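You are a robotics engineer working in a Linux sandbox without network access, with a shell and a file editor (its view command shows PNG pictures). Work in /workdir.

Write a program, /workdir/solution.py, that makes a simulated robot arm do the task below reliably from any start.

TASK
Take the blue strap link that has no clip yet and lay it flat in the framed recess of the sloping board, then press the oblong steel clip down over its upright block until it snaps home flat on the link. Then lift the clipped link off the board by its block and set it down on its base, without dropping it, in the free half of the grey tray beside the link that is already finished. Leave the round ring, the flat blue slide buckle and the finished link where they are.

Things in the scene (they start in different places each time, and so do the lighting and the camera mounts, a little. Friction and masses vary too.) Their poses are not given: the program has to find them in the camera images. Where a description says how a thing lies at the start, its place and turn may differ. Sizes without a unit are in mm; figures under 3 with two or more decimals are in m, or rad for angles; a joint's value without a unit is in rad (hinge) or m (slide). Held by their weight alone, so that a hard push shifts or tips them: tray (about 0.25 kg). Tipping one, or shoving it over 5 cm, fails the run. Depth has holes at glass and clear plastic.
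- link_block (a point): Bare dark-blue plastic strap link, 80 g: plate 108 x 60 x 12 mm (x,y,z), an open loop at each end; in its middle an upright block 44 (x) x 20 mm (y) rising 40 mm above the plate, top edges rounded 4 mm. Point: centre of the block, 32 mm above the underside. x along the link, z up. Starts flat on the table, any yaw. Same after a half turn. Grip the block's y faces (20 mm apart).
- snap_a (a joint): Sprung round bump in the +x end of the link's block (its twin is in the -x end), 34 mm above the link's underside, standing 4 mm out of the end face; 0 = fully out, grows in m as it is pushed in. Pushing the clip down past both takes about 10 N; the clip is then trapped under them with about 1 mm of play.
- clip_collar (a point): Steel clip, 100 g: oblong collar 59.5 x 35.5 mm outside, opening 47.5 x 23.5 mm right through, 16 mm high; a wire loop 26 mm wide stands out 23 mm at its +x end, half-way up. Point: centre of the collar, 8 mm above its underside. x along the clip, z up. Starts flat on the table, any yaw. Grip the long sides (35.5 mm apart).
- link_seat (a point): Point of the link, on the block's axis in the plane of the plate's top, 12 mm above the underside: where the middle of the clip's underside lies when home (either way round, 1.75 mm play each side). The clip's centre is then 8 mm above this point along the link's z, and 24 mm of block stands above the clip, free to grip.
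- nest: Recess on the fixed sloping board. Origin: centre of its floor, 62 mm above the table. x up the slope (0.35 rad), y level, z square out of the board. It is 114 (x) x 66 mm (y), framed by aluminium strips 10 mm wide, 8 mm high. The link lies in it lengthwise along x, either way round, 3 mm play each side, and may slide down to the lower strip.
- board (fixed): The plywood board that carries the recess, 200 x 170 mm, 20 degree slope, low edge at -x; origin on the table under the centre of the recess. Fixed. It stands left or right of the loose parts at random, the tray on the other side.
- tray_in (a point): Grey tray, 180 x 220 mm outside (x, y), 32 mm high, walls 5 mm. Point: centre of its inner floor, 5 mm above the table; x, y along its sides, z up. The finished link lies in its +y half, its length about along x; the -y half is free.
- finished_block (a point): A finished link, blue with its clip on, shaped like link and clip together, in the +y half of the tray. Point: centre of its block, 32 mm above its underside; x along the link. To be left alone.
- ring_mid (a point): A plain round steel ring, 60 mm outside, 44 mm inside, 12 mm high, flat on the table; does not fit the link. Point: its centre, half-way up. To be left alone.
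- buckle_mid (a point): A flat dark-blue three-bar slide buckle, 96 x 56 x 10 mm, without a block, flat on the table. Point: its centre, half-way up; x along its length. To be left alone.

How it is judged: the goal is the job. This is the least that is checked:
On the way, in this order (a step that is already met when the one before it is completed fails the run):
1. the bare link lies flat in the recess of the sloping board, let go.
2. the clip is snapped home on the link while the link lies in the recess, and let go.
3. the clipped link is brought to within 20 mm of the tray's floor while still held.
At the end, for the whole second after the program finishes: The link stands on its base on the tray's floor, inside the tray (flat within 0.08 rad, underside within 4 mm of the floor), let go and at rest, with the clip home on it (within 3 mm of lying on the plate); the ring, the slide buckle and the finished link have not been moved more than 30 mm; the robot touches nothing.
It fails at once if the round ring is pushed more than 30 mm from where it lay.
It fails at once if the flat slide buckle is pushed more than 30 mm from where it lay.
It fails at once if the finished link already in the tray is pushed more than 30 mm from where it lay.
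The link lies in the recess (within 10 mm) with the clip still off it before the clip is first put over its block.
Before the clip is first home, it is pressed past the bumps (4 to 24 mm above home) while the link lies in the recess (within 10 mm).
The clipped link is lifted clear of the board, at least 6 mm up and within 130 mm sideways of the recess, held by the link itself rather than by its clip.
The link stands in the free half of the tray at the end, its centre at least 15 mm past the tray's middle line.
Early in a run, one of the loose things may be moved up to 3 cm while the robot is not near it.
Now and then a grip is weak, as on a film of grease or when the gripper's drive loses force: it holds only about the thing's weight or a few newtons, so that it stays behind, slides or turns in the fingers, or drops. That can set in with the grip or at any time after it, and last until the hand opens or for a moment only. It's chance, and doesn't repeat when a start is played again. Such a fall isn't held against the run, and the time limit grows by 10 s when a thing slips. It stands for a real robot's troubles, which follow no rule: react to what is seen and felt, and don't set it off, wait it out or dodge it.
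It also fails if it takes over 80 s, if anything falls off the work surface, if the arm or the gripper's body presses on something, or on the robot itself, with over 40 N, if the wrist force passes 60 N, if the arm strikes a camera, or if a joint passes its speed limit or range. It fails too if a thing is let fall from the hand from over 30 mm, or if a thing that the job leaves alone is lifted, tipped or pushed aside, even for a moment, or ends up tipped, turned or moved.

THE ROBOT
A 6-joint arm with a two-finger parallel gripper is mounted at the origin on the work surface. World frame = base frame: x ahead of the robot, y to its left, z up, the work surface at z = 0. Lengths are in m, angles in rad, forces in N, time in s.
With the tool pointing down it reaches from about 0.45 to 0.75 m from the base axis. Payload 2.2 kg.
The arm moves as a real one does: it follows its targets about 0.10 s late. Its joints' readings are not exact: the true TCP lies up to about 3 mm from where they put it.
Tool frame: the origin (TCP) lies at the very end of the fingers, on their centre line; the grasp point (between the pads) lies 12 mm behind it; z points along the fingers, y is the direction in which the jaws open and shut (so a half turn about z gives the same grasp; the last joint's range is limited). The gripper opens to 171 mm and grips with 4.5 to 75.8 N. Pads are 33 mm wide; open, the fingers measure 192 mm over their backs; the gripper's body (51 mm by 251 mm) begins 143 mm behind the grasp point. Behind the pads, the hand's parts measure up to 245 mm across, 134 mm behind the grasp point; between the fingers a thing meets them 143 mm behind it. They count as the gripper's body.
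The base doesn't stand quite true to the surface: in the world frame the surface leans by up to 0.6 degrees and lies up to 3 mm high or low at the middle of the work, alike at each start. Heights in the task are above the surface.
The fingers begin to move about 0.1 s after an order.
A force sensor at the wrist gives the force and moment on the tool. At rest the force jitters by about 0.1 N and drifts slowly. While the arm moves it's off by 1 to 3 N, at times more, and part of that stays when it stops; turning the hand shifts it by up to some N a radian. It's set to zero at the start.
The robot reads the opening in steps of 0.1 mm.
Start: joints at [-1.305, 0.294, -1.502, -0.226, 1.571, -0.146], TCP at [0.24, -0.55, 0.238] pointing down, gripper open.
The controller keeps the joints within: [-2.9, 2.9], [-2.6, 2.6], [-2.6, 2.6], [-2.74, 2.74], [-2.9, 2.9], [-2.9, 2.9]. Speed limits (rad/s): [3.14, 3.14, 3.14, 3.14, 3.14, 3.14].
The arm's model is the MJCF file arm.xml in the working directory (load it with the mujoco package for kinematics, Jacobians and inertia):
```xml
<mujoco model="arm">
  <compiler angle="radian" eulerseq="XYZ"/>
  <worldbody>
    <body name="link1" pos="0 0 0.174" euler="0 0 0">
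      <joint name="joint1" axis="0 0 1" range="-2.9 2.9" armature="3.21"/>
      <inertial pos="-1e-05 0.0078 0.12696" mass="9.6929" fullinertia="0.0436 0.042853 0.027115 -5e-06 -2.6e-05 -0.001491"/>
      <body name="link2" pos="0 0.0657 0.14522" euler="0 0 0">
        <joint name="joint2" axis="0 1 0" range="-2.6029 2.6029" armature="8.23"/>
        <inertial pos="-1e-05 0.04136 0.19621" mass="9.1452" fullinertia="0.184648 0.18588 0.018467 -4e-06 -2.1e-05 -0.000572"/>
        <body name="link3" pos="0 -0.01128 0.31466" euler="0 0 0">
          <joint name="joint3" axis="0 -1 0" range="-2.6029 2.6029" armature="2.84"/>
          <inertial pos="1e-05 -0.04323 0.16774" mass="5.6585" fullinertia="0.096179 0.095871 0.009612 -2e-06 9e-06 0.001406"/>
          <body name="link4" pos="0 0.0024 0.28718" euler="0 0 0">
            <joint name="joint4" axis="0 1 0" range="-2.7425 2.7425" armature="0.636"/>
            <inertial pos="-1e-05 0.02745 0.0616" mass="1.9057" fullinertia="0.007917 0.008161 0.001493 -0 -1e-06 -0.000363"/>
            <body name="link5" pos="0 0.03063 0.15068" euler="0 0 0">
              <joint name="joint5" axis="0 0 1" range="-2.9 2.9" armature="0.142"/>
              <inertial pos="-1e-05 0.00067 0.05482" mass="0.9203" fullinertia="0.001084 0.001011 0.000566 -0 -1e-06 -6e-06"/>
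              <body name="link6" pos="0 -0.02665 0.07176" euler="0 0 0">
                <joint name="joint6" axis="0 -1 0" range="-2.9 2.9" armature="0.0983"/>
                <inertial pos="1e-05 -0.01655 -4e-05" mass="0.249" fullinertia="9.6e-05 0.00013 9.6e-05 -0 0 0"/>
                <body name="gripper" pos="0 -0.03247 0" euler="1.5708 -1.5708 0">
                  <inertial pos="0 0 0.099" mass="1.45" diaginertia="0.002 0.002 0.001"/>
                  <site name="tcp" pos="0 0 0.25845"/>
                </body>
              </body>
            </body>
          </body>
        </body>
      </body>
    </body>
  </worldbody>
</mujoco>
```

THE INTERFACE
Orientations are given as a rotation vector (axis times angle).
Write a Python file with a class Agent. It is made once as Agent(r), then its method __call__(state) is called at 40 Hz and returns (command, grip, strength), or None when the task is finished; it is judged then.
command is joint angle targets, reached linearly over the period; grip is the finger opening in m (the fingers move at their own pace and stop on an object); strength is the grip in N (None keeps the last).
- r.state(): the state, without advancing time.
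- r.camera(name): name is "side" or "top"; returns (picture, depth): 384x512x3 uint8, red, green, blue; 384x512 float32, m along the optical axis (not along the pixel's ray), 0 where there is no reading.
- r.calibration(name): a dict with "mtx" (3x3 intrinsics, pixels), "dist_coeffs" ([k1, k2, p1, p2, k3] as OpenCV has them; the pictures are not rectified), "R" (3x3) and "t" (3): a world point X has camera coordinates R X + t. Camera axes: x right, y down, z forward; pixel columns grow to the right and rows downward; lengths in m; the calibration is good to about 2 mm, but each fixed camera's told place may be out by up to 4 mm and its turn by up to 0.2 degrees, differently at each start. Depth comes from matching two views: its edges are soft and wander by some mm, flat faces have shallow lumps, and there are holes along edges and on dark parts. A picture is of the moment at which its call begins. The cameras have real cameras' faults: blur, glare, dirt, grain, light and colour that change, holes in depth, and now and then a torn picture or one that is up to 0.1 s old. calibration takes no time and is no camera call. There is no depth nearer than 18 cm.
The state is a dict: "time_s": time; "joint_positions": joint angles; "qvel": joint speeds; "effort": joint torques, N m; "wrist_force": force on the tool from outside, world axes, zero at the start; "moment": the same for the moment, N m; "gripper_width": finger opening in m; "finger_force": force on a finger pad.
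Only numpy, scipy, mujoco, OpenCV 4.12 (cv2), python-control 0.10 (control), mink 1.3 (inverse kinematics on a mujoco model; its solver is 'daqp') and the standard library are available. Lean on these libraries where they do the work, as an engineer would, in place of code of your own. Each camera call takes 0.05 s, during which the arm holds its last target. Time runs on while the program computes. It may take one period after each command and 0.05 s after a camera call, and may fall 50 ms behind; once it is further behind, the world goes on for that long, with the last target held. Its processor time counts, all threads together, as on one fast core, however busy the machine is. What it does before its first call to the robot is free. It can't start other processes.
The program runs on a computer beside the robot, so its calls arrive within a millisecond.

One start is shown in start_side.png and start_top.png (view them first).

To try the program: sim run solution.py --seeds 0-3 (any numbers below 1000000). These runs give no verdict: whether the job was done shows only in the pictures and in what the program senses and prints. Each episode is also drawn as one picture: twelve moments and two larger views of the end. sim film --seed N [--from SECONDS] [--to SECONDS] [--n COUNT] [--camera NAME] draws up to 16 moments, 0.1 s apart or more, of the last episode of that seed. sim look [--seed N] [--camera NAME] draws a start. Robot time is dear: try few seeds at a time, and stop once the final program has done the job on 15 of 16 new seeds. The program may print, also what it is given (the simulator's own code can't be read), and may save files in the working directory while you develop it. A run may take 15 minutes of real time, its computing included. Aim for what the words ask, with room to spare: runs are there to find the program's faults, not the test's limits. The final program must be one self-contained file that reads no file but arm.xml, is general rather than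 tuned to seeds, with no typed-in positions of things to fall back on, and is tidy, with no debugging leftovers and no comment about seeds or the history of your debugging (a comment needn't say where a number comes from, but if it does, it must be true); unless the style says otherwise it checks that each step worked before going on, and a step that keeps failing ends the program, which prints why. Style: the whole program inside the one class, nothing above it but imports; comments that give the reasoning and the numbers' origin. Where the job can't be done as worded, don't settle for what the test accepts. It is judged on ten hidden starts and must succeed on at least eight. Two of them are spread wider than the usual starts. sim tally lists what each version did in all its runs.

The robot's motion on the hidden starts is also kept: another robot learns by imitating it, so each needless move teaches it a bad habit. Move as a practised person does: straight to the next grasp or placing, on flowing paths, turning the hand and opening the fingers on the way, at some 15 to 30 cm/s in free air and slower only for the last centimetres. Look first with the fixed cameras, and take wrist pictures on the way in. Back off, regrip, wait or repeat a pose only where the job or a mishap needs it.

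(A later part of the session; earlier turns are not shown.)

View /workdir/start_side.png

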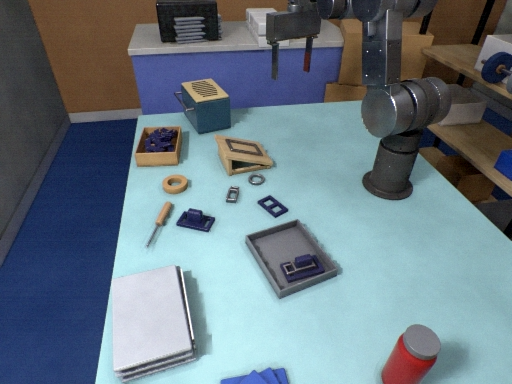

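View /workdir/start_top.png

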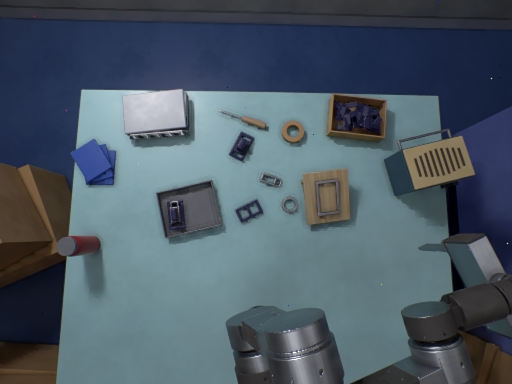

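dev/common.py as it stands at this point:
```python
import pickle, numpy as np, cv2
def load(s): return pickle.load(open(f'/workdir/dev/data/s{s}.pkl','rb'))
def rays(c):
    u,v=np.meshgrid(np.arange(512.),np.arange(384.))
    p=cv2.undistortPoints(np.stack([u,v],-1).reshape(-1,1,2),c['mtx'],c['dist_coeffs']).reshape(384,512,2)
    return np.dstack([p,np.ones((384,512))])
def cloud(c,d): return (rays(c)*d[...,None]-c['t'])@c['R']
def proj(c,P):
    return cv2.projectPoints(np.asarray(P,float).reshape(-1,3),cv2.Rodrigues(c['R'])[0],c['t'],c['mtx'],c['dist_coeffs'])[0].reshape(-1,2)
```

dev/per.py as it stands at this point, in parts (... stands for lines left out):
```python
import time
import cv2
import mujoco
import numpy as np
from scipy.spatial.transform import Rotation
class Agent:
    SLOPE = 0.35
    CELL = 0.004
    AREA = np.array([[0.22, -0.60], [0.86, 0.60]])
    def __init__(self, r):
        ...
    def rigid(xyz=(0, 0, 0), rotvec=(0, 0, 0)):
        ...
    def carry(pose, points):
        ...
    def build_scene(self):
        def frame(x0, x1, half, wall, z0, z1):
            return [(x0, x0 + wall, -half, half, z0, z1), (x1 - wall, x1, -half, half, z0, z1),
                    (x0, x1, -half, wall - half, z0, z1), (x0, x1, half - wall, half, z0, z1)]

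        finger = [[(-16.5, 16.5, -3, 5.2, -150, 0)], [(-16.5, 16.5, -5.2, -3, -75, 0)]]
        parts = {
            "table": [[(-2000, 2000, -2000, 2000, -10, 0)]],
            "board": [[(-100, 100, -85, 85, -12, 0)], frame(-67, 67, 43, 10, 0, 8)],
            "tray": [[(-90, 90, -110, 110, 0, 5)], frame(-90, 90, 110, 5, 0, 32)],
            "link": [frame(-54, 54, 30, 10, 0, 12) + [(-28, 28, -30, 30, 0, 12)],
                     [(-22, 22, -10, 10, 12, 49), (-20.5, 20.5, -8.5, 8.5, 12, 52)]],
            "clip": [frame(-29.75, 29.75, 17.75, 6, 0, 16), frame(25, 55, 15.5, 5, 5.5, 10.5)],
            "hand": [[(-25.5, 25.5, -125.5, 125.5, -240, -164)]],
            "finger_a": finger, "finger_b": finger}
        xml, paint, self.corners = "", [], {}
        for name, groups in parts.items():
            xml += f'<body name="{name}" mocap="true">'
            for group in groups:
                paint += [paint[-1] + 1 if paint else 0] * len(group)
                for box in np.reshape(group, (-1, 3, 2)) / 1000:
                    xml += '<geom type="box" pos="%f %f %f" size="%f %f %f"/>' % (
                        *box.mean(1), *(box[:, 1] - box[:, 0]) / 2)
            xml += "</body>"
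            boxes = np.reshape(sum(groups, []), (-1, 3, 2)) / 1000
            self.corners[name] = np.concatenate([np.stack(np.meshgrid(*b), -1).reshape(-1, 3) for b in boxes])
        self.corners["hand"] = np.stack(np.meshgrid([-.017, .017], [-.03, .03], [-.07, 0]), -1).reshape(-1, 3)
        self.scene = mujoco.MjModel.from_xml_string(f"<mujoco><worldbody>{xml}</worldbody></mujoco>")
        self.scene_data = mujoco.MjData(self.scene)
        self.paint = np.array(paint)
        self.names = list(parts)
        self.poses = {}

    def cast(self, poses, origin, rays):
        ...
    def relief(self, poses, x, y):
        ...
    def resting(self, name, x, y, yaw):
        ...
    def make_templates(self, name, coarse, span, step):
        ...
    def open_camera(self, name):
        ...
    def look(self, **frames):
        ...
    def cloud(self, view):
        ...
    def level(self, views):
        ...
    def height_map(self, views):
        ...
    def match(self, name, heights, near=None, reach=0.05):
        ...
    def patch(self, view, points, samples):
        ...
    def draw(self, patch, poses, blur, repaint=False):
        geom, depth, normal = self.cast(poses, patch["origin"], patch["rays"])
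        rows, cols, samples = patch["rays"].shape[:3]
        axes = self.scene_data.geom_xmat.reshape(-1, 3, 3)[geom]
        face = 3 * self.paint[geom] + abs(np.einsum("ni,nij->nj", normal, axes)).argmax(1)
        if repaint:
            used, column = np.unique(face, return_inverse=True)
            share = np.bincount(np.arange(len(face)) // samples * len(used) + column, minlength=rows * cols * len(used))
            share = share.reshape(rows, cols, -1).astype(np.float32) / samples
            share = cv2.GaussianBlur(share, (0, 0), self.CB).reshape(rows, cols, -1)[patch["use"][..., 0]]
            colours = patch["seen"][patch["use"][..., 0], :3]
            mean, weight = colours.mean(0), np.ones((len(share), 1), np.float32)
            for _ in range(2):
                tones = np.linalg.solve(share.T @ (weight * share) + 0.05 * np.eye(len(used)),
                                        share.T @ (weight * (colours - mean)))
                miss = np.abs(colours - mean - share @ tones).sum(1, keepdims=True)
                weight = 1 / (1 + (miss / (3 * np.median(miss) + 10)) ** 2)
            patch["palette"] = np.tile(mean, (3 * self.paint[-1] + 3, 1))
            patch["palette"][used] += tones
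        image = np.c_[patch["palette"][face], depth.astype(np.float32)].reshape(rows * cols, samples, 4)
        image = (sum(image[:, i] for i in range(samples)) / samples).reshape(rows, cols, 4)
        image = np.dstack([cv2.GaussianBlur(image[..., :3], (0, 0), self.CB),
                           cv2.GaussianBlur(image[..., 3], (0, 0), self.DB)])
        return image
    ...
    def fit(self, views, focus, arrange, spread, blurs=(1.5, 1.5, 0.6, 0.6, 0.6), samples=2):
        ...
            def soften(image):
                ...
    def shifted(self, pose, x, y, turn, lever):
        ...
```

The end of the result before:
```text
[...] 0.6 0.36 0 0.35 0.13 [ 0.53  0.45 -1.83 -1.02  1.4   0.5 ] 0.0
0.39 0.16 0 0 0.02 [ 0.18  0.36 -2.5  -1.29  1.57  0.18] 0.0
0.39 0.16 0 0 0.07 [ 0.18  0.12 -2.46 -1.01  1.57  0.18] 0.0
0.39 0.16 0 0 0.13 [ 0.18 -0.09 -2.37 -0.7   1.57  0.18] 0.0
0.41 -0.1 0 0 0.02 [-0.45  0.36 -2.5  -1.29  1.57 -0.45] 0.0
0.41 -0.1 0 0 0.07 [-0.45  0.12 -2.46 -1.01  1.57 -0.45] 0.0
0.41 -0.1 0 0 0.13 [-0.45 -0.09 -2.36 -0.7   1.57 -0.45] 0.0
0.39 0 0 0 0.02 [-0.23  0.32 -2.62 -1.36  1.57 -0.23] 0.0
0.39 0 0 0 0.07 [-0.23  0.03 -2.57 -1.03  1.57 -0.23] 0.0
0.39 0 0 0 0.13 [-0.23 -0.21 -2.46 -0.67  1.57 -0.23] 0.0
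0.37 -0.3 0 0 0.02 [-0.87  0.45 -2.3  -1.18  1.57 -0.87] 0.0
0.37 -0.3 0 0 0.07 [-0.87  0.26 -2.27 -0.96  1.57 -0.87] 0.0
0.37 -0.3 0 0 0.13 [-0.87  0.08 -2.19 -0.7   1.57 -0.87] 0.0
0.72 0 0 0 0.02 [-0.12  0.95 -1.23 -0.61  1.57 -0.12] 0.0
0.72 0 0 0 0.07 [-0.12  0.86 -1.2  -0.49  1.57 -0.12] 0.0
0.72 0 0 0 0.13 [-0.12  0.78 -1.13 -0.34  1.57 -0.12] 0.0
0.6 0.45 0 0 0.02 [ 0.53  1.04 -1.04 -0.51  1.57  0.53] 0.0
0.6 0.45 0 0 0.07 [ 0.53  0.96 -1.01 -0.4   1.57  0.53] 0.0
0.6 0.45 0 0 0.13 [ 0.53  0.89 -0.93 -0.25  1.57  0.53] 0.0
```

```bash
cd /workdir; cat > solution.py <<'E'
import time
from collections import deque

import cv2
import mink
import mujoco
import numpy as np
from numpy.linalg import inv, norm
from scipy.spatial.transform import Rotation


class Agent:
    """Seats a strap link in the sloping recess, snaps a clip onto it and stands it in the tray."""

    class Mishap(Exception):
        """A step did not go as planned; the scene has to be looked at again."""

    DT = 0.025
    SLOPE = 0.35
    AREA = np.array([[0.22, -0.60], [0.86, 0.60]])
    CELL = 0.004
    WIDTH = {"link": 0.020, "clip": 0.0355}
    TIPS = {"link": 0.021, "clip": 0.003, "clipped": 0.031}
    SEAT = 0.012
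    FREE_SPEED, LIFT_SPEED, TURN_RATE = 0.28, 0.16, 1.8
    STRENGTH = 45.0
    TRIES = 4

    def __init__(self, r):
        self.r = r
        cv2.setNumThreads(1)
        self.build_arm()
        self.build_scene()
        self.templates = {name: self.make_templates(name, *how) for name, how in {
            "board": (2, 360, 10), "tray": (2, 360, 10), "link": (1, 180, 12), "clip": (1, 360, 15)}.items()}
        self.jitter = np.random.default_rng(0).random((2, 384, 512, 1))
        self.cameras, self.poses = {}, {"table": np.eye(4)}
        self.base = np.eye(4)
        self.held = self.grasp = self.thought = self.answer = self.trail = None
        self.clipped = self.delivered = False
        self.opening = 0.171
        self.wrench = deque(maxlen=20)
        self.script = self.job()

    def __call__(self, state):
        self.state = state
        self.wrench.append(np.r_[state["wrist_force"], state["moment"]])
        if self.trail is None:
            self.arm.update(state["joint_positions"])
            self.set_aim(self.tool(state))
        if next(self.script, "finished") == "finished":
            return None
        self.trail = np.concatenate([self.trail[1:], self.aim[None]])
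        command = self.solve(self.arm, self.reference(), 2)
        self.think()
        return command, self.opening, self.STRENGTH

    # ---------------------------------------------------------------- the job

    def job(self):
        failures = {}
        try:
            self.survey()
            while not self.delivered:
                step = (self.deliver if self.clipped else
                        self.snap_clip if self.in_recess() else self.seat_link)
                try:
                    yield from step()
                except self.Mishap as why:
                    print(f"{self.state['time_s']:.1f} s, {step.__name__}: {why}")
                    failures[step] = failures.get(step, 0) + 1
                    if failures[step] == self.TRIES:
                        raise self.Mishap(f"{step.__name__} failed {self.TRIES} times")
                    yield from self.recover()
            print("Done: the clipped link stands in the tray.")
        except self.Mishap as why:
            print(f"Giving up: {why}")

    def seat_link(self):
        yield from self.pick("link")
        recess = self.like(self.poses["board"], self.poses["board"] @ inv(self.grasp), "link")
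        yield from self.insert(recess, rim=0.008)
        yield from self.release()
        self.ponder(self.refit("link", self.look(side=1)))
        yield from self.rise(0.03)
        if not (yield from self.conclude()) or not self.in_recess():
            raise self.Mishap("the link does not lie in the recess")

    def snap_clip(self):
        on_block = self.clip_height() is not None
        yield from self.pick("clip")
        if not on_block:
            yield from self.insert(self.poses["link"] @ self.rigid((0, 0, self.SEAT)), rim=0.040)
        seat = self.poses["link"] @ self.rigid((0, 0, self.SEAT))
        height = yield from self.press(seat, 0.028, lambda h: 16 if h < 0.003 else 30, yielding=True)
        self.note("pressed", height)
        self.poses["link"] = self.poses["link"] @ self.rigid(
            (*(inv(self.poses["link"]) @ self.hand() @ self.grasp)[:2, 3], height if abs(height) < 0.003 else 0))
        yield from self.release(0.010)
        if height > 0.004:
            raise self.Mishap(f"the clip jammed {height * 1000:.0f} mm above home")
        self.clipped = True
        self.poses["clip"] = self.facing(self.poses["link"], self.poses["clip"]) @ self.rigid((0, 0, self.SEAT))
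        grasp = self.grasp_for("clipped", self.lean)
        goal = self.facing(self.poses["link"], self.hand()) @ inv(grasp)
        yield from self.glide(goal, 0.1)
        yield from self.settle()
        yield from self.close("link", grasp, "the clip is not down on the link")

    def deliver(self):
        if not self.held:
            yield from self.pick("link")
        spot = self.facing(self.poses["tray"] @ self.rigid((0, -0.055, 0.005)), self.poses["board"])
        yield from self.travel(spot @ inv(self.grasp), 0.085)
        yield from self.glide(spot @ self.rigid((0, 0, 0.012)) @ inv(self.grasp), self.LIFT_SPEED)
        height = yield from self.press(spot, 0.03, lambda h: 4)
        self.note("tray", height)
        if height > 0.007:
            yield from self.rise(0.015)
            yield from self.settle()
            self.ponder(self.sight_held(self.look(side=2, top=1), spot))
            yield from self.conclude()
            yield from self.glide(spot @ self.rigid((0, 0, 0.015)) @ inv(self.grasp), 0.08)
            yield from self.press(spot, 0.03, lambda h: 4)
        yield from self.release()
        yield from self.rise(0.07)
        yield from self.settle()
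        self.ponder(self.refit("link", self.look(side=2)))
        if not (yield from self.conclude()) or not self.in_tray():
            raise self.Mishap("the link does not stand in the free half of the tray")
        self.delivered = True

    def note(self, *a):
        pass

    def in_recess(self):
        link = inv(self.poses["board"]) @ self.poses["link"]
        return all(abs(link[:3, 3]) < (0.007, 0.006, 0.004)) and abs(link[1, 0]) < 0.12 and link[2, 2] > 0.996

    def in_tray(self):
        link = inv(self.poses["tray"]) @ self.poses["link"]
        return all(abs(link[:3, 3] - (0, -0.055, 0.005)) < (0.04, 0.03, 0.004)) and link[2, 2] > 0.996

    def clip_height(self):
        x, y, z = (inv(self.poses["link"]) @ self.poses["clip"])[:3, 3]
        return z - self.SEAT if abs(x) < 0.008 and abs(y) < 0.006 and z < 0.048 else None

    def recover(self):
        self.thought = None
        self.halt()
        if self.held and self.gripping():
            yield from self.put_back()
        self.held, self.opening = None, max(self.opening, 0.05)
        yield from self.rise(max(0.0, min(0.08, 0.16 - self.hand()[2, 3])), guarded=False)
        yield from self.settle()
        if not self.finish(self.search(self.look(side=3, top=2))):
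            x, y = self.hand()[:2, 3]
            bearing = np.arctan2(y, x) - 0.7
            lookout = self.rigid((0.52 * np.cos(bearing), 0.52 * np.sin(bearing), 0.3), (np.pi, 0, 0))
            yield from self.glide(lookout, self.FREE_SPEED)
            yield from self.settle()
            if not self.finish(self.search(self.look(side=4, top=4))):
                raise self.Mishap("the link or the clip is not to be seen lying the right way up")

    def put_back(self):
        yield from self.travel(self.picked_from @ inv(self.grasp), 0.07)
        yield from self.glide(self.picked_from @ self.rigid((0, 0, 0.04)) @ inv(self.grasp), self.LIFT_SPEED)
        yield from self.press(self.picked_from, 0.035, lambda h: 4)
        yield from self.release()

    # ---------------------------------------------------------------- handling

    def grasp_for(self, kind, lean):
        tips = self.rigid((0, 0, self.TIPS[kind] + 0.0165 * np.sin(lean)), (0, lean, 0))
        return inv(tips @ np.diag([1.0, -1, -1, 1]))

    def plan_grasp(self, name):
        kind = "clipped" if self.clipped else name
        options = []
        for lean in (0, 0.05, 0.1, 0.15, 0.2):
            grasp = self.grasp_for(kind, lean)
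            at_recess = self.poses["board"] @ self.rigid((0, 0, 0.04)) @ inv(grasp)
            room = self.elbow_room(at_recess)
            for turn in (0, np.pi):
                part = self.poses[name] @ self.rigid(rotvec=(0, 0, turn))
                goal = part @ inv(grasp)
                if goal[:2, 0] @ goal[:2, 3] > -0.75 * norm(goal[:2, 3]):
                    effort = self.angle(goal, self.hand()) + self.angle(goal, at_recess)
                    options.append((-min(room, self.elbow_room(goal), 0.1), lean, effort, turn))
            if min(options)[0] == -0.1:
                break
        _, self.lean, _, turn = min(options)
        return self.grasp_for(kind, self.lean), self.rigid(rotvec=(0, 0, turn))

    def pick(self, name):
        grasp, turn = self.plan_grasp(name)

        def above(height):
            return self.poses[name] @ turn @ self.rigid((0, 0, height)) @ inv(grasp)

        clear = 0.036 if name == "link" or self.clip_height() is not None else 0.022
        self.opening = self.WIDTH[name] + (0.028 if name == "link" else 0.018)
        yield from self.travel(above(0), 0.08)
        expected = self.poses[name]
        self.ponder(self.follow(name, self.look(side=1)))
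        yield from self.glide(above(clear), 0.13)
        if not (yield from self.conclude()):
            raise self.Mishap(f"the {name} is no longer where it was seen")
        if self.poses[name] is not expected:
            turn = inv(self.poses[name]) @ self.facing(self.poses[name], expected @ turn)
            yield from self.glide(above(clear), 0.13)
            yield from self.pause(0.15)
        yield from self.glide(above(0.006), 0.08)
        yield from self.glide(above(0), 0.04)
        yield from self.settle()
        self.picked_from, self.turn = self.poses[name] @ turn, turn
        yield from self.close(name, grasp, f"the fingers missed the {name}")

    def close(self, name, grasp, complaint):
        self.opening, widths = 0.0, []
        while len(widths) < 60:
            yield
            widths.append(self.state["gripper_width"])
            if len(widths) > 6 and widths[-3] - widths[-1] < 0.0002:
                break
        if abs(widths[-1] - self.WIDTH[name]) > 0.003:
            self.opening = widths[-1] + 0.015
            yield from self.pause(0.25, guarded=False)
            raise self.Mishap(f"{complaint} (fingers {widths[-1] * 1000:.1f} mm apart)")
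        self.held, self.grasp = name, grasp
        self.shapes = {part: self.flip(self.poses[part], self.hand()) for part in self.parts(name)}
        self.poses.update(self.carried(self.hand(), grasp))
        self.wrench.clear()

    def parts(self, name):
        return ["link", "clip"] if name == "link" and self.clipped else [name]

    def flip(self, pose, other):
        return self.rigid(rotvec=(0, 0, np.pi * (pose[:3, 0] @ other[:3, 0] < 0)))

    def facing(self, pose, other):
        return pose @ self.flip(pose, other)

    def like(self, pose, other, name):
        return self.facing(pose, other)

    def carried(self, hand, grasp):
        return {part: hand @ grasp @ self.rigid((0, 0, self.SEAT * (part != self.held))) @ turn
                for part, turn in self.shapes.items()}

    def gripping(self):
        return abs(self.state["gripper_width"] - self.WIDTH[self.held]) < 0.006

    def release(self, gap=0.022):
        self.poses.update(self.carried(self.hand(), self.grasp))
        self.held, width = None, self.state["gripper_width"]
        self.opening = width + gap
        for _ in range(40):
            yield
            if self.state["gripper_width"] > width + 0.004:
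                self.wrench.clear()
                return
        raise self.Mishap("the fingers do not open")

    def insert(self, seat, rim):
        """Brings the held part over its seat and lowers it past the rim that lies that far above."""
        seat = self.facing(seat, self.poses["board"])

        def over(height, dx=0.0, dy=0.0):
            return seat @ self.rigid((dx, dy, height)) @ inv(self.grasp)

        yield from self.travel(over(rim), 0.05)
        yield from self.glide(over(rim + 0.022), 0.12)
        yield from self.settle()
        before = self.base @ self.aim
        self.ponder(self.sight_held(self.look(side=2, top=1), seat))
        yield from self.glide(over(rim + 0.012), 0.03)
        yield from self.conclude()
        if self.held == "clip":
            seat = self.facing(self.poses["link"], seat) @ self.rigid((0, 0, self.SEAT))
        yield from self.glide(over(rim + 0.008), 0.04)
        offsets = [np.zeros(2)]
        untried = [np.array(o) * 0.001 for o in (
            (0, 3.5), (0, -3.5), (3.5, 0), (-3.5, 0), (3.5, 3.5), (3.5, -3.5), (-3.5, 3.5), (-3.5, -3.5),
            (0, 7), (0, -7), (7, 0), (-7, 0))]
        while True:
            clip = self.held == "clip"
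            height = yield from self.press(seat, 0.028, lambda h: 9 if clip else 4.5,
                                           stop=rim - 0.008 if clip else None, yielding=clip)
            self.note("insert", height)
            if height < rim - (0.0075 if clip else 0.004):
                return
            if not untried or height > rim + 0.006:
                raise self.Mishap(f"the {self.held} does not go in")
            push = self.load()
            lever = np.cross(push[:3], push[3:]) / (push[:3] @ push[:3])
            self.note("lever", lever, push)
            offset = untried.pop(0)
            yield from self.glide(over(height + 0.003, *offsets[-1]), 0.05, guarded=False)
            yield from self.glide(over(height + 0.003, *offset), 0.03, guarded=False)
            yield from self.pause(0.2, guarded=False)
            offsets.append(offset)

    def press(self, seat, speed, limit, stop=None, yielding=False):
        """Lowers the held part along its seat's normal until it bears; returns its height."""
        to_seat = inv(seat) @ self.base
        normal = to_seat[2, :3]
        if not self.pressing:
            self.zero = np.mean(self.wrench, 0)
        self.pressing = True
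        while True:
            height = (to_seat @ self.tool(self.state) @ self.grasp)[2, 3]
            aimed = (to_seat @ self.aim @ self.grasp)[2, 3]
            force = self.load()[:3]
            if stop is not None and height < stop:
                return height
            if force @ normal > limit(height) or norm(force) > 35:
                lead = height - (to_seat @ self.reference() @ self.grasp)[2, 3]
                self.set_aim(self.rigid(normal * (lead - 0.0005)) @ self.reference())
                self.pressing = False
                return height
            if aimed < -0.02:
                raise self.Mishap(f"the {self.held} meets nothing")
            if yielding:
                sideways = force - normal * (force @ normal)
                give = sideways * max(0.0, 1 - 2.0 / (norm(sideways) + 1e-9)) * 0.0015 * self.DT
                self.trail[:, :3, 3] += give
                self.aim = self.rigid(give) @ self.aim
            self.aim = self.rigid(-normal * (speed if aimed > 0.001 else 0.012) * self.DT) @ self.aim
            yield from self.tick(guarded=False)

    pressing = False

    def load(self):
        return np.mean(list(self.wrench)[-2:], 0) - self.zero

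    # ---------------------------------------------------------------- moving

    def build_arm(self):
        model = mujoco.MjModel.from_xml_path("arm.xml")
        model.jnt_range[:] *= 0.99
        self.arm, self.spare = mink.Configuration(model), mink.Configuration(model)
        self.task = mink.FrameTask("tcp", "site", position_cost=1.0, orientation_cost=0.2)
        self.limits = [mink.ConfigurationLimit(model),
                       mink.VelocityLimit(model, {f"joint{i}": 2.6 for i in range(1, 7)})]
        ramp = np.minimum(np.arange(1, 17), 5)
        self.kernel = np.minimum(ramp, ramp[::-1]) / np.minimum(ramp, ramp[::-1]).sum()

    def solve(self, arm, pose, rounds, dt=DT):
        self.task.set_target(mink.SE3.from_matrix(pose))
        for _ in range(rounds):
            speed = mink.solve_ik(arm, [self.task], dt / rounds, "daqp", 1e-6, limits=self.limits)
            arm.integrate_inplace(speed, dt / rounds)
        return arm.q

    def elbow_room(self, goal):
        bearing = np.arctan2(goal[1, 3], goal[0, 3])
        roll = np.angle(np.exp(1j * bearing) / complex(*goal[:2, 0]))
        self.spare.update(np.array([bearing, 0.5, -2.0, -1.0, 1.57, np.clip(roll, -2.6, 2.6)]))
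        return 2.6 + self.solve(self.spare, inv(self.base) @ goal, 6, 1.0)[2]

    def tool(self, state):
        self.spare.update(state["joint_positions"])
        return self.spare.get_transform_frame_to_world("tcp", "site").as_matrix()

    def hand(self):
        return self.base @ self.tool(self.state)

    def set_aim(self, pose):
        self.aim, self.trail = pose, np.repeat(pose[None], len(self.kernel), 0)

    def halt(self):
        self.set_aim(self.tool(self.state))
        self.pressing = False

    def reference(self):
        pose = np.tensordot(self.kernel, self.trail, 1)
        u, _, vt = np.linalg.svd(pose[:3, :3])
        pose[:3, :3] = u @ vt
        return pose

    def tick(self, guarded=True):
        yield
        if self.held and not self.gripping():
            raise self.Mishap(f"the {self.held} slipped out of the fingers")
        if guarded and len(self.wrench) > 5 and norm((self.wrench[-1] - np.median(self.wrench, 0))[:3]) > 10:
            raise self.Mishap("the hand ran into something")

    def pause(self, seconds, guarded=True):
        for _ in range(round(seconds / self.DT)):
            yield from self.tick(guarded)

    def settle(self):
        while abs(self.trail - self.aim).max() > 1e-9:
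            yield from self.tick()

    def glide(self, goal, speed, guarded=True):
        start, goal = self.aim, inv(self.base) @ goal
        turn = Rotation.from_matrix(goal[:3, :3] @ start[:3, :3].T).as_rotvec()
        ticks = max(1, round(max(norm(goal[:3, 3] - start[:3, 3]) / speed, norm(turn) / self.TURN_RATE) / self.DT))
        radii = norm(start[:2, 3]), norm(goal[:2, 3])
        for share in np.arange(1, ticks + 1) / ticks:
            self.aim = self.rigid(rotvec=share * turn) @ start
            self.aim[:3, 3] = start[:3, 3] + share * (goal[:3, 3] - start[:3, 3])
            self.aim[:2, 3] *= max(1.0, min(0.52, np.interp(share, (0, 1), radii)) / norm(self.aim[:2, 3]))
            yield from self.tick(guarded)

    def rise(self, height, guarded=True):
        here = self.base @ self.aim
        yield from self.glide(self.rigid(self.upward(here) * height) @ here, self.LIFT_SPEED, guarded)

    def upward(self, pose):
        return self.poses["board"][:3, 2] if self.over_board(pose[:3, 3]) else np.array([0, 0, 1.0])

    def over_board(self, point, margin=0.0):
        x, y, _ = self.carry(inv(self.poses["board"]), point)
        return abs(x) < 0.1 + margin and abs(y) < 0.085 + margin

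    def travel(self, goal, approach):
        start = self.base @ self.aim
        end = self.rigid(self.upward(goal) * approach) @ goal
        if norm(self.carry(inv(goal), start[:3, 3])[:2]) < 0.03:
            yield from self.glide(end, self.LIFT_SPEED)
            return
        hang = self.grasp[2, 3] if self.held else 0.0
        floor = (0.115 if self.held == "link" else 0.135) + hang
        up = self.upward(start)
        lift = ((floor if self.over_board(start[:3, 3]) else 0.055 + hang) - start[2, 3]) / up[2]
        if lift > 0:
            yield from self.rise(lift)
            start = self.base @ self.aim
        shares = np.linspace(0, 1, 21)
        line = start[:3, 3] + shares[:, None] * (end[:3, 3] - start[:3, 3])
        near = [i for i in range(1, 20) if self.over_board(line[i], 0.055) and line[i, 2] < floor]
        turn = Rotation.from_matrix(end[:3, :3] @ start[:3, :3].T).as_rotvec()
        for i in sorted({near[0], near[-1]}) if near else ():
            via = self.rigid(rotvec=shares[i] * turn) @ start
            via[:3, 3] = *line[i, :2], floor
            via[:2, 3] *= max(1.0, min(0.52, np.interp(i, (0, 20), norm(line[::20, :2], axis=1))) / norm(via[:2, 3]))
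            yield from self.glide(via, self.FREE_SPEED)
        yield from self.glide(end, self.FREE_SPEED)

    # ---------------------------------------------------------------- thinking while moving

    def ponder(self, thought):
        self.thought = thought

    def think(self):
        deadline = time.process_time() + 0.014
        while self.thought and time.process_time() < deadline:
            try:
                next(self.thought)
            except StopIteration as done:
                self.thought, self.answer = None, done.value
            except self.Mishap as why:
                self.thought, self.answer = None, why

    def conclude(self):
        while self.thought:
            yield from self.tick()
        if isinstance(self.answer, self.Mishap):
            raise self.answer
        return self.answer

    @staticmethod
    def finish(thought):
        while True:
            try:
                next(thought)
            except StopIteration as done:
                return done.value

    # ---------------------------------------------------------------- finding things

    def survey(self):
        for name in ("top", "side"):
            self.open_camera(name)
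        views = self.look(top=4, side=4)
        self.level(views)
        board = self.finish(self.match("board", self.height_map(views)))
        shifts = [self.finish(self.fit([view], ["board"], lambda x: {"board": self.shifted(board, x)}, [0.02] * 3,
                                       (2, 2, 1.3, 0.8, 0.8, 0.8), 1)) for view in views]
        middle = np.mean(shifts, 0)
        for view, shift in zip(views, shifts):
            view["camera"]["pose"][:2, 3] += (middle - shift)[:2]
        self.poses["board"] = self.shifted(board, middle)
        tray = self.finish(self.match("tray", self.height_map(views)))
        self.poses["tray"] = self.shifted(tray, self.finish(self.fit(
            views[:1], ["tray"], lambda x: {"tray": self.shifted(tray, x)}, [0.02] * 3, (2, 2, 1.3, 1.3, 1.3), 1)))
        for name in ("board", "tray"):
            if self.support(views, [name], self.poses) < 0.4:
                raise self.Mishap(f"the {name} is not to be seen")
        x, y = (np.arange(n) * self.CELL + low for n, low in zip(self.map_shape(), self.AREA[0]))
        ground = self.relief(self.poses, x, y)
        self.ground = cv2.GaussianBlur(ground, (0, 0), 1.0)
        local = self.carry(inv(self.poses["tray"]), np.stack(np.meshgrid(x, y, [0], indexing="ij"), -1)[:, :, 0])
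        self.open_ground = ((cv2.morphologyEx(ground, cv2.MORPH_GRADIENT, np.ones((5, 5))) < 0.02)
                            & ~((abs(local[..., 0]) < 0.1) & (abs(local[..., 1] - 0.06) < 0.06)))
        for name in ("link", "clip"):
            if not self.finish(self.locate(name, views)):
                raise self.Mishap(f"the {name} is not to be seen")

    def locate(self, name, views, near=None, tilting=False):
        heights = (self.height_map(views, self.ground) - self.ground) * self.open_ground
        found = yield from self.match(name, heights, near)
        x, y = found[:2, 3]
        board = self.poses["board"]
        drop = self.carry(inv(board), (x, y, 0))[2] / board[2, 2]
        if self.over_board((x, y, -drop)):
            local = inv(board) @ self.rigid((0, 0, -drop)) @ found
            found = board @ self.rigid(local[:3, 3], (0, 0, np.arctan2(local[1, 0], local[0, 0])))
        elif all(abs(self.carry(inv(self.poses["tray"]), (x, y, 0))[:2]) < (0.09, 0.11)):
            found = self.rigid((0, 0, 0.005)) @ found
        pose, score = yield from self.refine(name, views, found, tilting)
        if score > 0.45:
            self.poses[name] = pose
        return score > 0.45

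    def refine(self, name, views, start, tilting=False, blurs=(1.5, 1.5, 0.7, 0.7)):
        def lying(x):
            return {name: start @ self.rigid((x[0], x[1], 0), (0, 0, x[2] / 0.05))}

        def tilted(x):
            return {name: flat @ self.rigid(x[:3], x[3:] / 0.04)}

        x = yield from self.fit(views, [name], lying, [0.01] * 3, blurs)
        flat = lying(x)[name]
        best = flat, self.support(views, [name], {name: flat})
        if tilting:
            x = yield from self.fit(views, [name], tilted, [0.01] * 6, (1.5, 1.5, 1.5, 1, 0.7, 0.7))
            score = self.support(views, [name], tilted(x))
            if score > best[1] + 0.04:
                best = tilted(x)[name], score
        self.note("refine", name, best[1], best[0][:3, 3], start[:3, 3])
        return best

    def refit(self, name, views):
        pose, score = yield from self.refine(name, views, self.poses[name], blurs=(1.2, 0.7, 0.7))
        if norm(pose[:3, 3] - self.poses[name][:3, 3]) > 0.004:
            self.poses[name] = pose
        return score > 0.45

    def follow(self, name, views):
        known = self.poses[name]
        pose, score = yield from self.refine(name, views, known, blurs=(1.5, 1, 0.7))
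        if score > 0.55 and norm(pose[:3, 3] - known[:3, 3]) < 0.004 and self.angle(pose, known) < 0.1:
            return True
        return (yield from self.locate(name, views, known[:3, 3]))

    def search(self, views):
        link, clip = self.poses.pop("link"), self.poses.pop("clip")
        try:
            pose, score = yield from self.refine("link", views, self.facing(self.poses["board"], link))
            if score > 0.6:
                self.poses["link"] = pose
            elif not (yield from self.locate("link", views, tilting=True)):
                return False
            threaded = [self.poses["link"] @ self.rigid((0, 0, self.SEAT + height), (0, 0, turn))
                        for height in np.arange(0, 0.036, 0.005) for turn in (0, np.pi)]
            start = max(threaded, key=lambda p: self.support(views, ["clip"], {"clip": p}))
            x = yield from self.fit(views, ["clip"], lambda x: {"clip": start @ self.rigid(x)}, (0.001, 0.001, 0.005))
            score = self.support(views, ["clip"], {"clip": start @ self.rigid(x)})
            self.note("threaded", score, (inv(self.poses["link"]) @ start @ self.rigid(x))[:3, 3])
            if score > 0.4:
                self.poses["clip"] = start @ self.rigid(x)
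                self.clipped = (self.clip_height() or 0) < 0.005
                return True
            self.clipped = False
            return (yield from self.locate("clip", views, tilting=True))
        finally:
            self.poses.setdefault("link", link)
            self.poses.setdefault("clip", clip)

    def sight_held(self, views, seat):
        name, hand, width = self.held, self.base @ views[0]["tool"], views[0]["width"]
        link = self.poses["link"]

        def slid(x, grasp):
            return self.rigid((x[3], 0, x[4]), (0, x[5] / 0.04, 0)) @ grasp

        def arrange(x, grasp):
            moved = self.rigid(seat[:3, :3] @ x[:3]) @ hand
            poses = {**self.hand_poses(moved, width), **self.carried(moved, slid(x, grasp))}
            if name == "clip":
                poses["link"] = link @ self.rigid((x[6], 0, 0))
            return poses

        spread = ([0.0015, 0.0005, 0.0015, 0.004, 0.003, 0.001, 0.003] if name == "clip" else
                  [0.005, 0.005, 0.005, 0.006, 0.005, 0.001])
        focus = [name, "hand"] + ["link"] * (name == "clip")
        grasp = self.grasp
        x = yield from self.fit(views, focus, lambda x: arrange(x, grasp), spread, (1.8, 1.8, 1, 0.7, 0.7))
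        score = self.support(views, [name], arrange(x, grasp))
        self.note("held", name, score, x * 1000)
        if score < 0.55:
            starts = [slid((0, 0, 0, dx, dz, 0.04 * pitch), self.grasp) for dx in (-0.01, 0, 0.01)
                      for dz in (-0.01, 0, 0.01) for pitch in np.arange(-0.6, 0.7, 0.2)]
            scores = []
            for start in starts:
                scores.append(self.support(views[:1], [name], arrange(0 * x, start)))
                yield
            grasp = starts[np.argmax(scores)]
            spread[5] = 0.004
            x = yield from self.fit(views, focus, lambda x: arrange(x, grasp), spread, (1.8, 1.8, 1, 0.7, 0.7))
            score = self.support(views, [name], arrange(x, grasp))
            self.note("held again", name, score, x * 1000)
        if score < 0.45 or self.angle(slid(x, grasp), self.grasp) > 0.45:
            raise self.Mishap(f"the {name} has turned too far in the fingers")
        if name == "clip":
            self.poses["link"] = arrange(x, grasp)["link"]
        self.grasp, self.base = slid(x, grasp), self.rigid(seat[:3, :3] @ x[:3]) @ self.base

    def hand_poses(self, hand, width):
        finger = self.rigid((0, width / 2 + 0.0052, 0))
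        return {"hand": hand, "finger_a": hand @ finger, "finger_b": hand @ np.diag([-1.0, -1, 1, 1]) @ finger}

    # ---------------------------------------------------------------- pictures

    def open_camera(self, name):
        told = self.r.calibration(name)
        pixels = np.stack(np.meshgrid(np.arange(512.0), np.arange(384.0)), -1).reshape(-1, 1, 2)
        rays = cv2.undistortPoints(pixels, told["mtx"], told["dist_coeffs"]).reshape(384, 512, 2)
        pose = np.eye(4)
        pose[:3, :3], pose[:3, 3] = told["R"].T, -told["R"].T @ told["t"]
        self.cameras[name] = {"pose": pose, "mtx": told["mtx"], "dist": told["dist_coeffs"],
                              "rays": np.dstack([rays, np.ones((384, 512))]).astype(np.float32)}

    def look(self, **frames):
        views = []
        for name, count in frames.items():
            colour, depth, hits = (np.zeros((384, 512) + c, np.float32) for c in ((3,), (), ()))
            tools = []
            for _ in range(count):
                state = self.r.state()
                picture, ranges = self.r.camera(name)
                tools.append(self.tool(state))
                colour += picture
                depth += ranges
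                hits += ranges > 0
            views.append({"camera": self.cameras[name], "image": np.dstack([colour / count, depth / np.maximum(hits, 1)]),
                          "tool": tools[count // 2], "width": state["gripper_width"]})
        return views

    def cloud(self, view):
        camera = view["camera"]
        points = cv2.transform(camera["rays"] * view["image"][..., 3:], camera["pose"][:3]).reshape(-1, 3)
        x, y, z = points.T
        (x0, y0), (x1, y1) = self.AREA
        points = points[(x > x0) & (x < x1) & (y > y0) & (y < y1) & (z < 0.15) & (z > -0.04)]
        x, y, z = self.carry(inv(self.base @ view["tool"]), points).T
        return points[(abs(x) > 0.03) | (abs(y) > view["width"] / 2 + 0.025) | (z > 0.012)]

    def level(self, views):
        planes = []
        for view in views:
            points = self.cloud(view)[::3]
            terms = np.c_[points[:, :2] - self.AREA.mean(0), np.ones(len(points))]
            plane = np.array([0, 0, np.median(points[:, 2])])
            for band in (0.012, 0.008, 0.006, 0.005):
                on = abs(points[:, 2] - terms @ plane) < band
                plane = np.linalg.lstsq(terms[on], points[on, 2], rcond=None)[0]
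            planes.append(plane)
            view["camera"]["pose"] = self.levelling(plane) @ view["camera"]["pose"]
        self.base = self.levelling(np.mean(planes, 0))

    def levelling(self, plane):
        middle = np.r_[self.AREA.mean(0), 0]
        return inv(self.rigid(middle + (0, 0, plane[2]), (plane[1], -plane[0], 0)) @ self.rigid(-middle))

    def map_shape(self):
        return np.round((self.AREA[1] - self.AREA[0]) / self.CELL).astype(int) + 1

    def height_map(self, views, unseen=0.0):
        shape = self.map_shape()
        points = np.concatenate([self.cloud(view) for view in views])
        cells = np.ravel_multi_index(np.round((points[:, :2] - self.AREA[0]) / self.CELL).astype(int).T, shape)
        total, count = (cv2.GaussianBlur(np.bincount(cells, w, shape.prod()).reshape(shape).astype(np.float32),
                                         (0, 0), 0.7) for w in (points[:, 2], None))
        return (total + 0.01 * unseen) / (count + 0.01)

    def make_templates(self, name, coarse, span, step):
        cell = coarse * self.CELL
        half = int(norm(self.corners[name][:, :2], axis=1).max() / cell) + 4
        fine = (np.arange(4 * (2 * half + 1)) - 4 * half - 1.5) * cell / 4
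        rim = cv2.getStructuringElement(cv2.MORPH_ELLIPSE, (8 // coarse + 1,) * 2)
        templates = []
        for yaw in np.radians(np.arange(0, span, step)):
            poses = {name: self.rigid(rotvec=(0, 0, yaw))}
            if name == "board":
                poses[name] = poses[name] @ self.rigid((0, 0, 0.062), (0, -self.SLOPE, 0))
            if name == "tray":
                poses["link"] = poses[name] @ self.rigid((0, 0.052, 0.005))
            height = cv2.resize(self.relief(poses, fine, fine), None, fx=0.25, fy=0.25, interpolation=cv2.INTER_AREA)
            mask = cv2.dilate((height > 0.002).astype(np.float32), rim)
            height = cv2.GaussianBlur(height, (0, 0), 1.3 / coarse)
            templates.append((poses[name], mask * (height - height[mask > 0].mean()), mask))
        return coarse, templates

    def match(self, name, heights, near=None, reach=0.045):
        coarse, templates = self.templates[name]
        if coarse > 1:
            heights = cv2.blur(heights, (3, 3))[::coarse, ::coarse]
        cell, half = coarse * self.CELL, len(templates[0][1]) // 2
        heights, low = np.pad(heights, half), np.zeros(2, int)
        if near is not None:
            low = np.maximum((near[:2] - reach - self.AREA[0]) / cell, 0).astype(int)
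            high = low + int(2 * reach / cell) + 2 * half + 1
            heights = heights[low[0]:high[0], low[1]:high[1]]
        best, found = -np.inf, None
        for pose, template, mask in templates:
            power = np.sum(template ** 2)
            total, square, overlap = (cv2.matchTemplate(a, b, cv2.TM_CCORR) for a, b in (
                (heights, mask), (heights ** 2, mask), (heights, template)))
            varied = np.maximum(square - total ** 2 / mask.sum(), 0.5 * power)
            gain = np.clip(overlap / power, 0.6, 1.8)
            _, score, _, (col, row) = cv2.minMaxLoc(gain * (2 * overlap - gain * power) / varied)
            if score > best:
                best, found = score, self.rigid((*(self.AREA[0] + (low + (row, col)) * cell), 0)) @ pose
            yield
        return found

    def patch(self, view, points, samples):
        camera = view["camera"]
        local = self.carry(inv(camera["pose"]), points)
        pixels = cv2.projectPoints(local, np.zeros(3), np.zeros(3), camera["mtx"], camera["dist"])[0][:, 0]
        low = np.clip(pixels.min(0).astype(int) - 4, 0, (504, 376))
        high = np.maximum(pixels.max(0).astype(int) + 6, low + 8)
        window = np.s_[low[1]:high[1], low[0]:high[0]]
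        rays = np.repeat(camera["rays"][window][:, :, None], samples, 2).astype(float)
        for axis, stride in enumerate((1 / samples, 0.618)):
            offset = (self.jitter[axis][window] + stride * np.arange(samples)) % 1 - 0.5
            rays[..., axis] += offset / camera["mtx"][axis, axis]
        seen = view["image"][window]
        outline = np.zeros(rays.shape[:2], np.uint8)
        cv2.fillConvexPoly(outline, cv2.convexHull(np.round(pixels - low).astype(np.int32)), 1)
        in_front = ((seen[..., 3] > 0) & (seen[..., 3] < local[:, 2].min() - 0.04)).astype(np.uint8)
        use = cv2.dilate(outline, np.ones((7, 7))) > cv2.dilate(in_front, np.ones((5, 5)))
        return {"origin": camera["pose"][:3, 3].copy(), "rays": rays @ camera["pose"][:3, :3].T, "seen": seen,
                "use": np.dstack([use, use, use, use & (seen[..., 3] > 0)]),
                "hand": self.hand_poses(self.base @ view["tool"], view["width"])}

    def draw(self, patch, poses, repaint=False):
        geom, depth, normal = self.cast({**patch["hand"], **poses}, patch["origin"], patch["rays"])
        rows, cols, samples = patch["rays"].shape[:3]
        axes = self.scene_data.geom_xmat.reshape(-1, 3, 3)[geom]
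        face = 3 * self.paint[geom] + abs(np.einsum("ni,nij->nj", normal, axes)).argmax(1)
        if repaint:
            used, column = np.unique(face, return_inverse=True)
            share = np.bincount(np.arange(len(face)) // samples * len(used) + column, minlength=rows * cols * len(used))
            share = share.reshape(rows, cols, -1).astype(np.float32) / samples
            share = cv2.GaussianBlur(share, (0, 0), 0.55).reshape(rows, cols, -1)[patch["use"][..., 0]]
            colours = patch["seen"][patch["use"][..., 0], :3]
            mean, weight = colours.mean(0), np.ones((len(share), 1), np.float32)
            for _ in range(2):
                tones = np.linalg.solve(share.T @ (weight * share) + 0.05 * np.eye(len(used)),
                                        share.T @ (weight * (colours - mean)))
                miss = np.abs(colours - mean - share @ tones).sum(1, keepdims=True)
                weight = 1 / (1 + (miss / (3 * np.median(miss) + 10)) ** 2)
            patch["palette"] = np.tile(mean, (3 * self.paint[-1] + 3, 1))
            patch["palette"][used] += tones
        image = np.c_[patch["palette"][face], depth.astype(np.float32)].reshape(rows, cols, samples, 4)
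        image = sum(image[:, :, i] for i in range(samples)) / samples
        return np.dstack([cv2.GaussianBlur(image[..., :3], (0, 0), 0.55), cv2.GaussianBlur(image[..., 3], (0, 0), 1.0)])

    def patches(self, views, focus, poses, samples):
        points = np.concatenate([self.carry(poses[name], self.corners[name]) for name in focus])
        patches = [self.patch(view, points, samples) for view in views]
        return [patch for patch in patches if patch["use"][..., 3].sum() > 60]

    def support(self, views, focus, poses):
        poses = {**self.poses, **poses}
        without = {name: pose for name, pose in poses.items() if name not in focus}
        gain = full = 0.0
        for patch in self.patches(views, focus, poses, 1):
            use = patch["use"][..., 3]
            there, gone = (cv2.GaussianBlur(
                self.cast({**patch["hand"], **p}, patch["origin"], patch["rays"])[1].reshape(use.shape), (0, 0), 1.0)[use]
                for p in (poses, without))
            seen = patch["seen"][use, 3]
            seen = seen - np.clip(np.median(seen - there), -0.004, 0.004)
            scale = 0.02 + abs(there - gone)
            gain += np.sum(np.minimum(abs(seen - gone) / scale, 1) ** 2 - np.minimum(abs(seen - there) / scale, 1) ** 2)
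            full += np.sum((abs(there - gone) / scale) ** 2)
        return gain / (full + 1)

    WEIGHTS = np.array([1 / 3, 1 / 3, 1 / 3, 1.0])

    def fit(self, views, focus, arrange, spread, blurs=(1.5, 1.5, 0.7, 0.7), samples=2):
        spread = np.array(spread, float)
        x, step, sloped_at = np.zeros(len(spread)), 0.0018, None

        def scene(x):
            return {**self.poses, **arrange(x)}

        def soften(image):
            image = cv2.GaussianBlur(image, (0, 0), blur)
            return image - cv2.GaussianBlur(image, (0, 0), 2.5 + 2 * blur) * np.float32([1, 1, 1, 0])

        patches = self.patches(views, focus, scene(x), samples)
        for blur in blurs:
            info, pull = np.diag(spread ** -2), -x / spread ** 2
            stale = sloped_at is None or abs(x - sloped_at).max() > step
            sloped_at = x if stale else sloped_at
            for patch in patches:
                model = self.draw(patch, scene(x), repaint=True)
                yield
                if stale:
                    patch["slopes"] = []
                    for nudge in step * np.eye(len(x)):
                        patch["slopes"].append((self.draw(patch, scene(x + nudge))
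                                                - self.draw(patch, scene(x - nudge))) / (2 * step))
                        yield
                use = patch["use"]
                miss = (patch["seen"] - model) * use
                miss[..., 3] -= np.median(miss[..., 3][use[..., 3]]) * use[..., 3]
                miss[..., 3] = np.clip(miss[..., 3], -0.05, 0.05)
                miss, model = soften(miss), cv2.GaussianBlur(model, (0, 0), blur)
                noise = 1.5 * np.median(abs(miss[use[..., 0]]), 0) + (2, 2, 2, 0.0005)
                edge = (cv2.Sobel(model, -1, 1, 0) ** 2 + cv2.Sobel(model, -1, 0, 1) ** 2) / 64
                variance = noise ** 2 + (0.6 * blur) ** 2 * edge + miss ** 2 / 6
                weight = (use * self.WEIGHTS / variance).ravel() / (30 * blur ** 2)
                slopes = np.array([soften(s * use).ravel() for s in patch["slopes"]])
                info += slopes * weight @ slopes.T
                pull += slopes * weight @ miss.ravel()
                yield
            x = x + np.linalg.solve(info, pull)
        return x

    # ---------------------------------------------------------------- the model of the scene

    def build_scene(self):
        def frame(x0, x1, half, wall, z0, z1):
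            return [(x0, x0 + wall, -half, half, z0, z1), (x1 - wall, x1, -half, half, z0, z1),
                    (x0, x1, -half, wall - half, z0, z1), (x0, x1, half - wall, half, z0, z1)]

        finger = [[(-16.5, 16.5, -3, 5.2, -150, 0)], [(-16.5, 16.5, -5.2, -3, -75, 0)]]
        parts = {
            "table": [[(-2000, 2000, -2000, 2000, -10, 0)]],
            "board": [[(-100, 100, -85, 85, -12, 0)], frame(-67, 67, 43, 10, 0, 8)],
            "tray": [[(-90, 90, -110, 110, 0, 5)], frame(-90, 90, 110, 5, 0, 32)],
            "link": [frame(-54, 54, 30, 10, 0, 12) + [(-28, 28, -30, 30, 0, 12)],
                     [(-22, 22, -10, 10, 12, 49), (-20.5, 20.5, -8.5, 8.5, 12, 52)]],
            "clip": [frame(-29.75, 29.75, 17.75, 6, 0, 16), frame(25, 55, 15.5, 5, 5.5, 10.5)],
            "hand": [[(-25.5, 25.5, -125.5, 125.5, -240, -164)]],
            "finger_a": finger, "finger_b": finger}
        xml, paint, self.corners = "", [], {}
        for name, groups in parts.items():
            xml += f'<body name="{name}" mocap="true">'
            for group in groups:
                paint += [paint[-1] + 1 if paint else 0] * len(group)
                for box in np.reshape(group, (-1, 3, 2)) / 1000:
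                    xml += '<geom type="box" pos="%f %f %f" size="%f %f %f"/>' % (
                        *box.mean(1), *(box[:, 1] - box[:, 0]) / 2)
            xml += "</body>"
            boxes = np.reshape(sum(groups, []), (-1, 3, 2)) / 1000
            self.corners[name] = np.concatenate([np.stack(np.meshgrid(*b), -1).reshape(-1, 3) for b in boxes])
        self.corners["hand"] = np.stack(np.meshgrid([-0.017, 0.017], [-0.025, 0.025], [-0.06, 0]), -1).reshape(-1, 3)
        self.scene = mujoco.MjModel.from_xml_string(f"<mujoco><worldbody>{xml}</worldbody></mujoco>")
        self.scene_data = mujoco.MjData(self.scene)
        self.paint, self.names = np.array(paint), list(parts)

    def cast(self, poses, origin, rays):
        data, n = self.scene_data, rays.size // 3
        data.mocap_pos[:] = 0, 0, -50
        for name, pose in poses.items():
            i = self.names.index(name)
            data.mocap_pos[i] = pose[:3, 3]
            mujoco.mju_mat2Quat(data.mocap_quat[i], pose[:3, :3].ravel())
        mujoco.mj_kinematics(self.scene, data)
        geom, depth, normal = np.empty(n, np.int32), np.empty(n), np.empty(3 * n)
        mujoco.mj_multiRay(self.scene, data, origin, rays.ravel(), None, True, -1, geom, depth, normal, n, 30.0)
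        return geom, depth, normal.reshape(n, 3)

    def relief(self, poses, x, y):
        eye = np.array([x.mean(), y.mean(), 20.0])
        rays = np.stack(np.meshgrid(x, y, [0.0], indexing="ij"), -1).reshape(-1, 3) - eye
        depth = self.cast({**poses, "table": np.eye(4)}, eye, rays)[1]
        return ((1 - depth) * eye[2]).reshape(len(x), len(y)).astype(np.float32)

    @staticmethod
    def rigid(xyz=(0, 0, 0), rotvec=(0, 0, 0)):
        pose = np.eye(4)
        pose[:3, :3] = cv2.Rodrigues(np.array(rotvec, float))[0]
        pose[:3, 3] = xyz
        return pose

    @staticmethod
    def carry(pose, points):
        return np.asarray(points) @ pose[:3, :3].T + pose[:3, 3]

    @staticmethod
    def angle(a, b):
        return Rotation.from_matrix(a[:3, :3].T @ b[:3, :3]).magnitude()

    def shifted(self, pose, x):
        return self.rigid(pose[:3, 3] + (x[0], x[1], 0), (0, 0, x[2] / 0.1)) @ self.rigid(-pose[:3, 3]) @ pose
E
cat > dev/wrap.txt <<'E'

_Base = Agent
import pickle, os, traceback
np.set_printoptions(precision=3, suppress=True, linewidth=170)
class Agent(_Base):
    def __init__(s, r):
        s.log=[]; s.looks=[]; s.notes=[]
        super().__init__(r)
    def note(s,*a):
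        print('  %.2f'%s.state['time_s'],*[np.round(x,4) if not isinstance(x,str) else x for x in a])
    def snapshot(s):
        import copy
        return copy.deepcopy({k:getattr(s,k,None) for k in('poses','base','held','grasp','shapes','clipped')})
    def look(s,**f):
        v=super().look(**f); s.looks.append((s.state['time_s'],list(f),[{k:x for k,x in w.items() if k!='camera'} for w in v],s.snapshot())); return v
    def __call__(s,st):
        t=time.process_time()
        try: o=super().__call__(st)
        except Exception: traceback.print_exc(file=__import__('sys').stdout); o=None
        s.log.append((st,None if o is None else o[0].copy(),s.opening,time.process_time()-t,s.held,s.base.copy()))
        if o is None:
            print('board',s.poses['board'][:3,3],'lean',getattr(s,'lean',None))
            pickle.dump(dict(log=s.log,looks=s.looks,cameras=s.cameras,end=s.snapshot()),open('/workdir/dev/last.pkl','wb'))
        return o
E
cat > dev/go.sh <<'E'
#!/bin/bash
cd /workdir; mkdir -p dev/runs; cat solution.py dev/wrap.txt $EXTRA > dev/dbg.py
for s in "$@"; do rm -f dev/last.pkl; sim run dev/dbg.py --seeds $s | grep -v '^1 run'; mv dev/last.pkl dev/runs/r$s.pkl; done
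E
chmod +x dev/go.sh
cat > dev/ts.py <<'E'
import sys; sys.path[:0]=['dev','.']
from common import *
import time, solution
np.set_printoptions(precision=3,suppress=True,linewidth=170)
class R:
    def __init__(s,d): s.d=d; s.i={'top':0,'side':0}
    def calibration(s,n): return s.d[n]['cal']
    def state(s): return s.d['state']
    def camera(s,n): s.i[n]+=1; f=s.d[n]['f']; return f[(s.i[n]-1)%len(f)]
class A(solution.Agent):
    def note(s,*a): print('  ',*a)
if __name__=='__main__':
  a=A(None)
  for s in range(12):
    a.r=R(load(s)); a.state=a.r.state(); a.poses={'table':np.eye(4)}; a.base=np.eye(4); t=time.process_time()
    a.survey(); t1=time.process_time(); a.plan_grasp('link'); l=a.lean; a.plan_grasp('clip'); print(s,t1-t,time.process_time()-t1,l,a.lean)
E
export OMP_NUM_THREADS=1 OPENBLAS_NUM_THREADS=1; python dev/ts.py
```

```text
Traceback (most recent call last):
  File "/workdir/dev/ts.py", line 16, in <module>
    a.survey(); t1=time.process_time(); a.plan_grasp('link'); l=a.lean; a.plan_grasp('clip'); print(s,t1-t,time.process_time()-t1,l,a.lean)
    ~~~~~~~~^^
  File "/workdir/solution.py", line 492, in survey
    raise self.Mishap(f"the {name} is not to be seen")
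solution.Agent.Mishap: the tray is not to be seen
```

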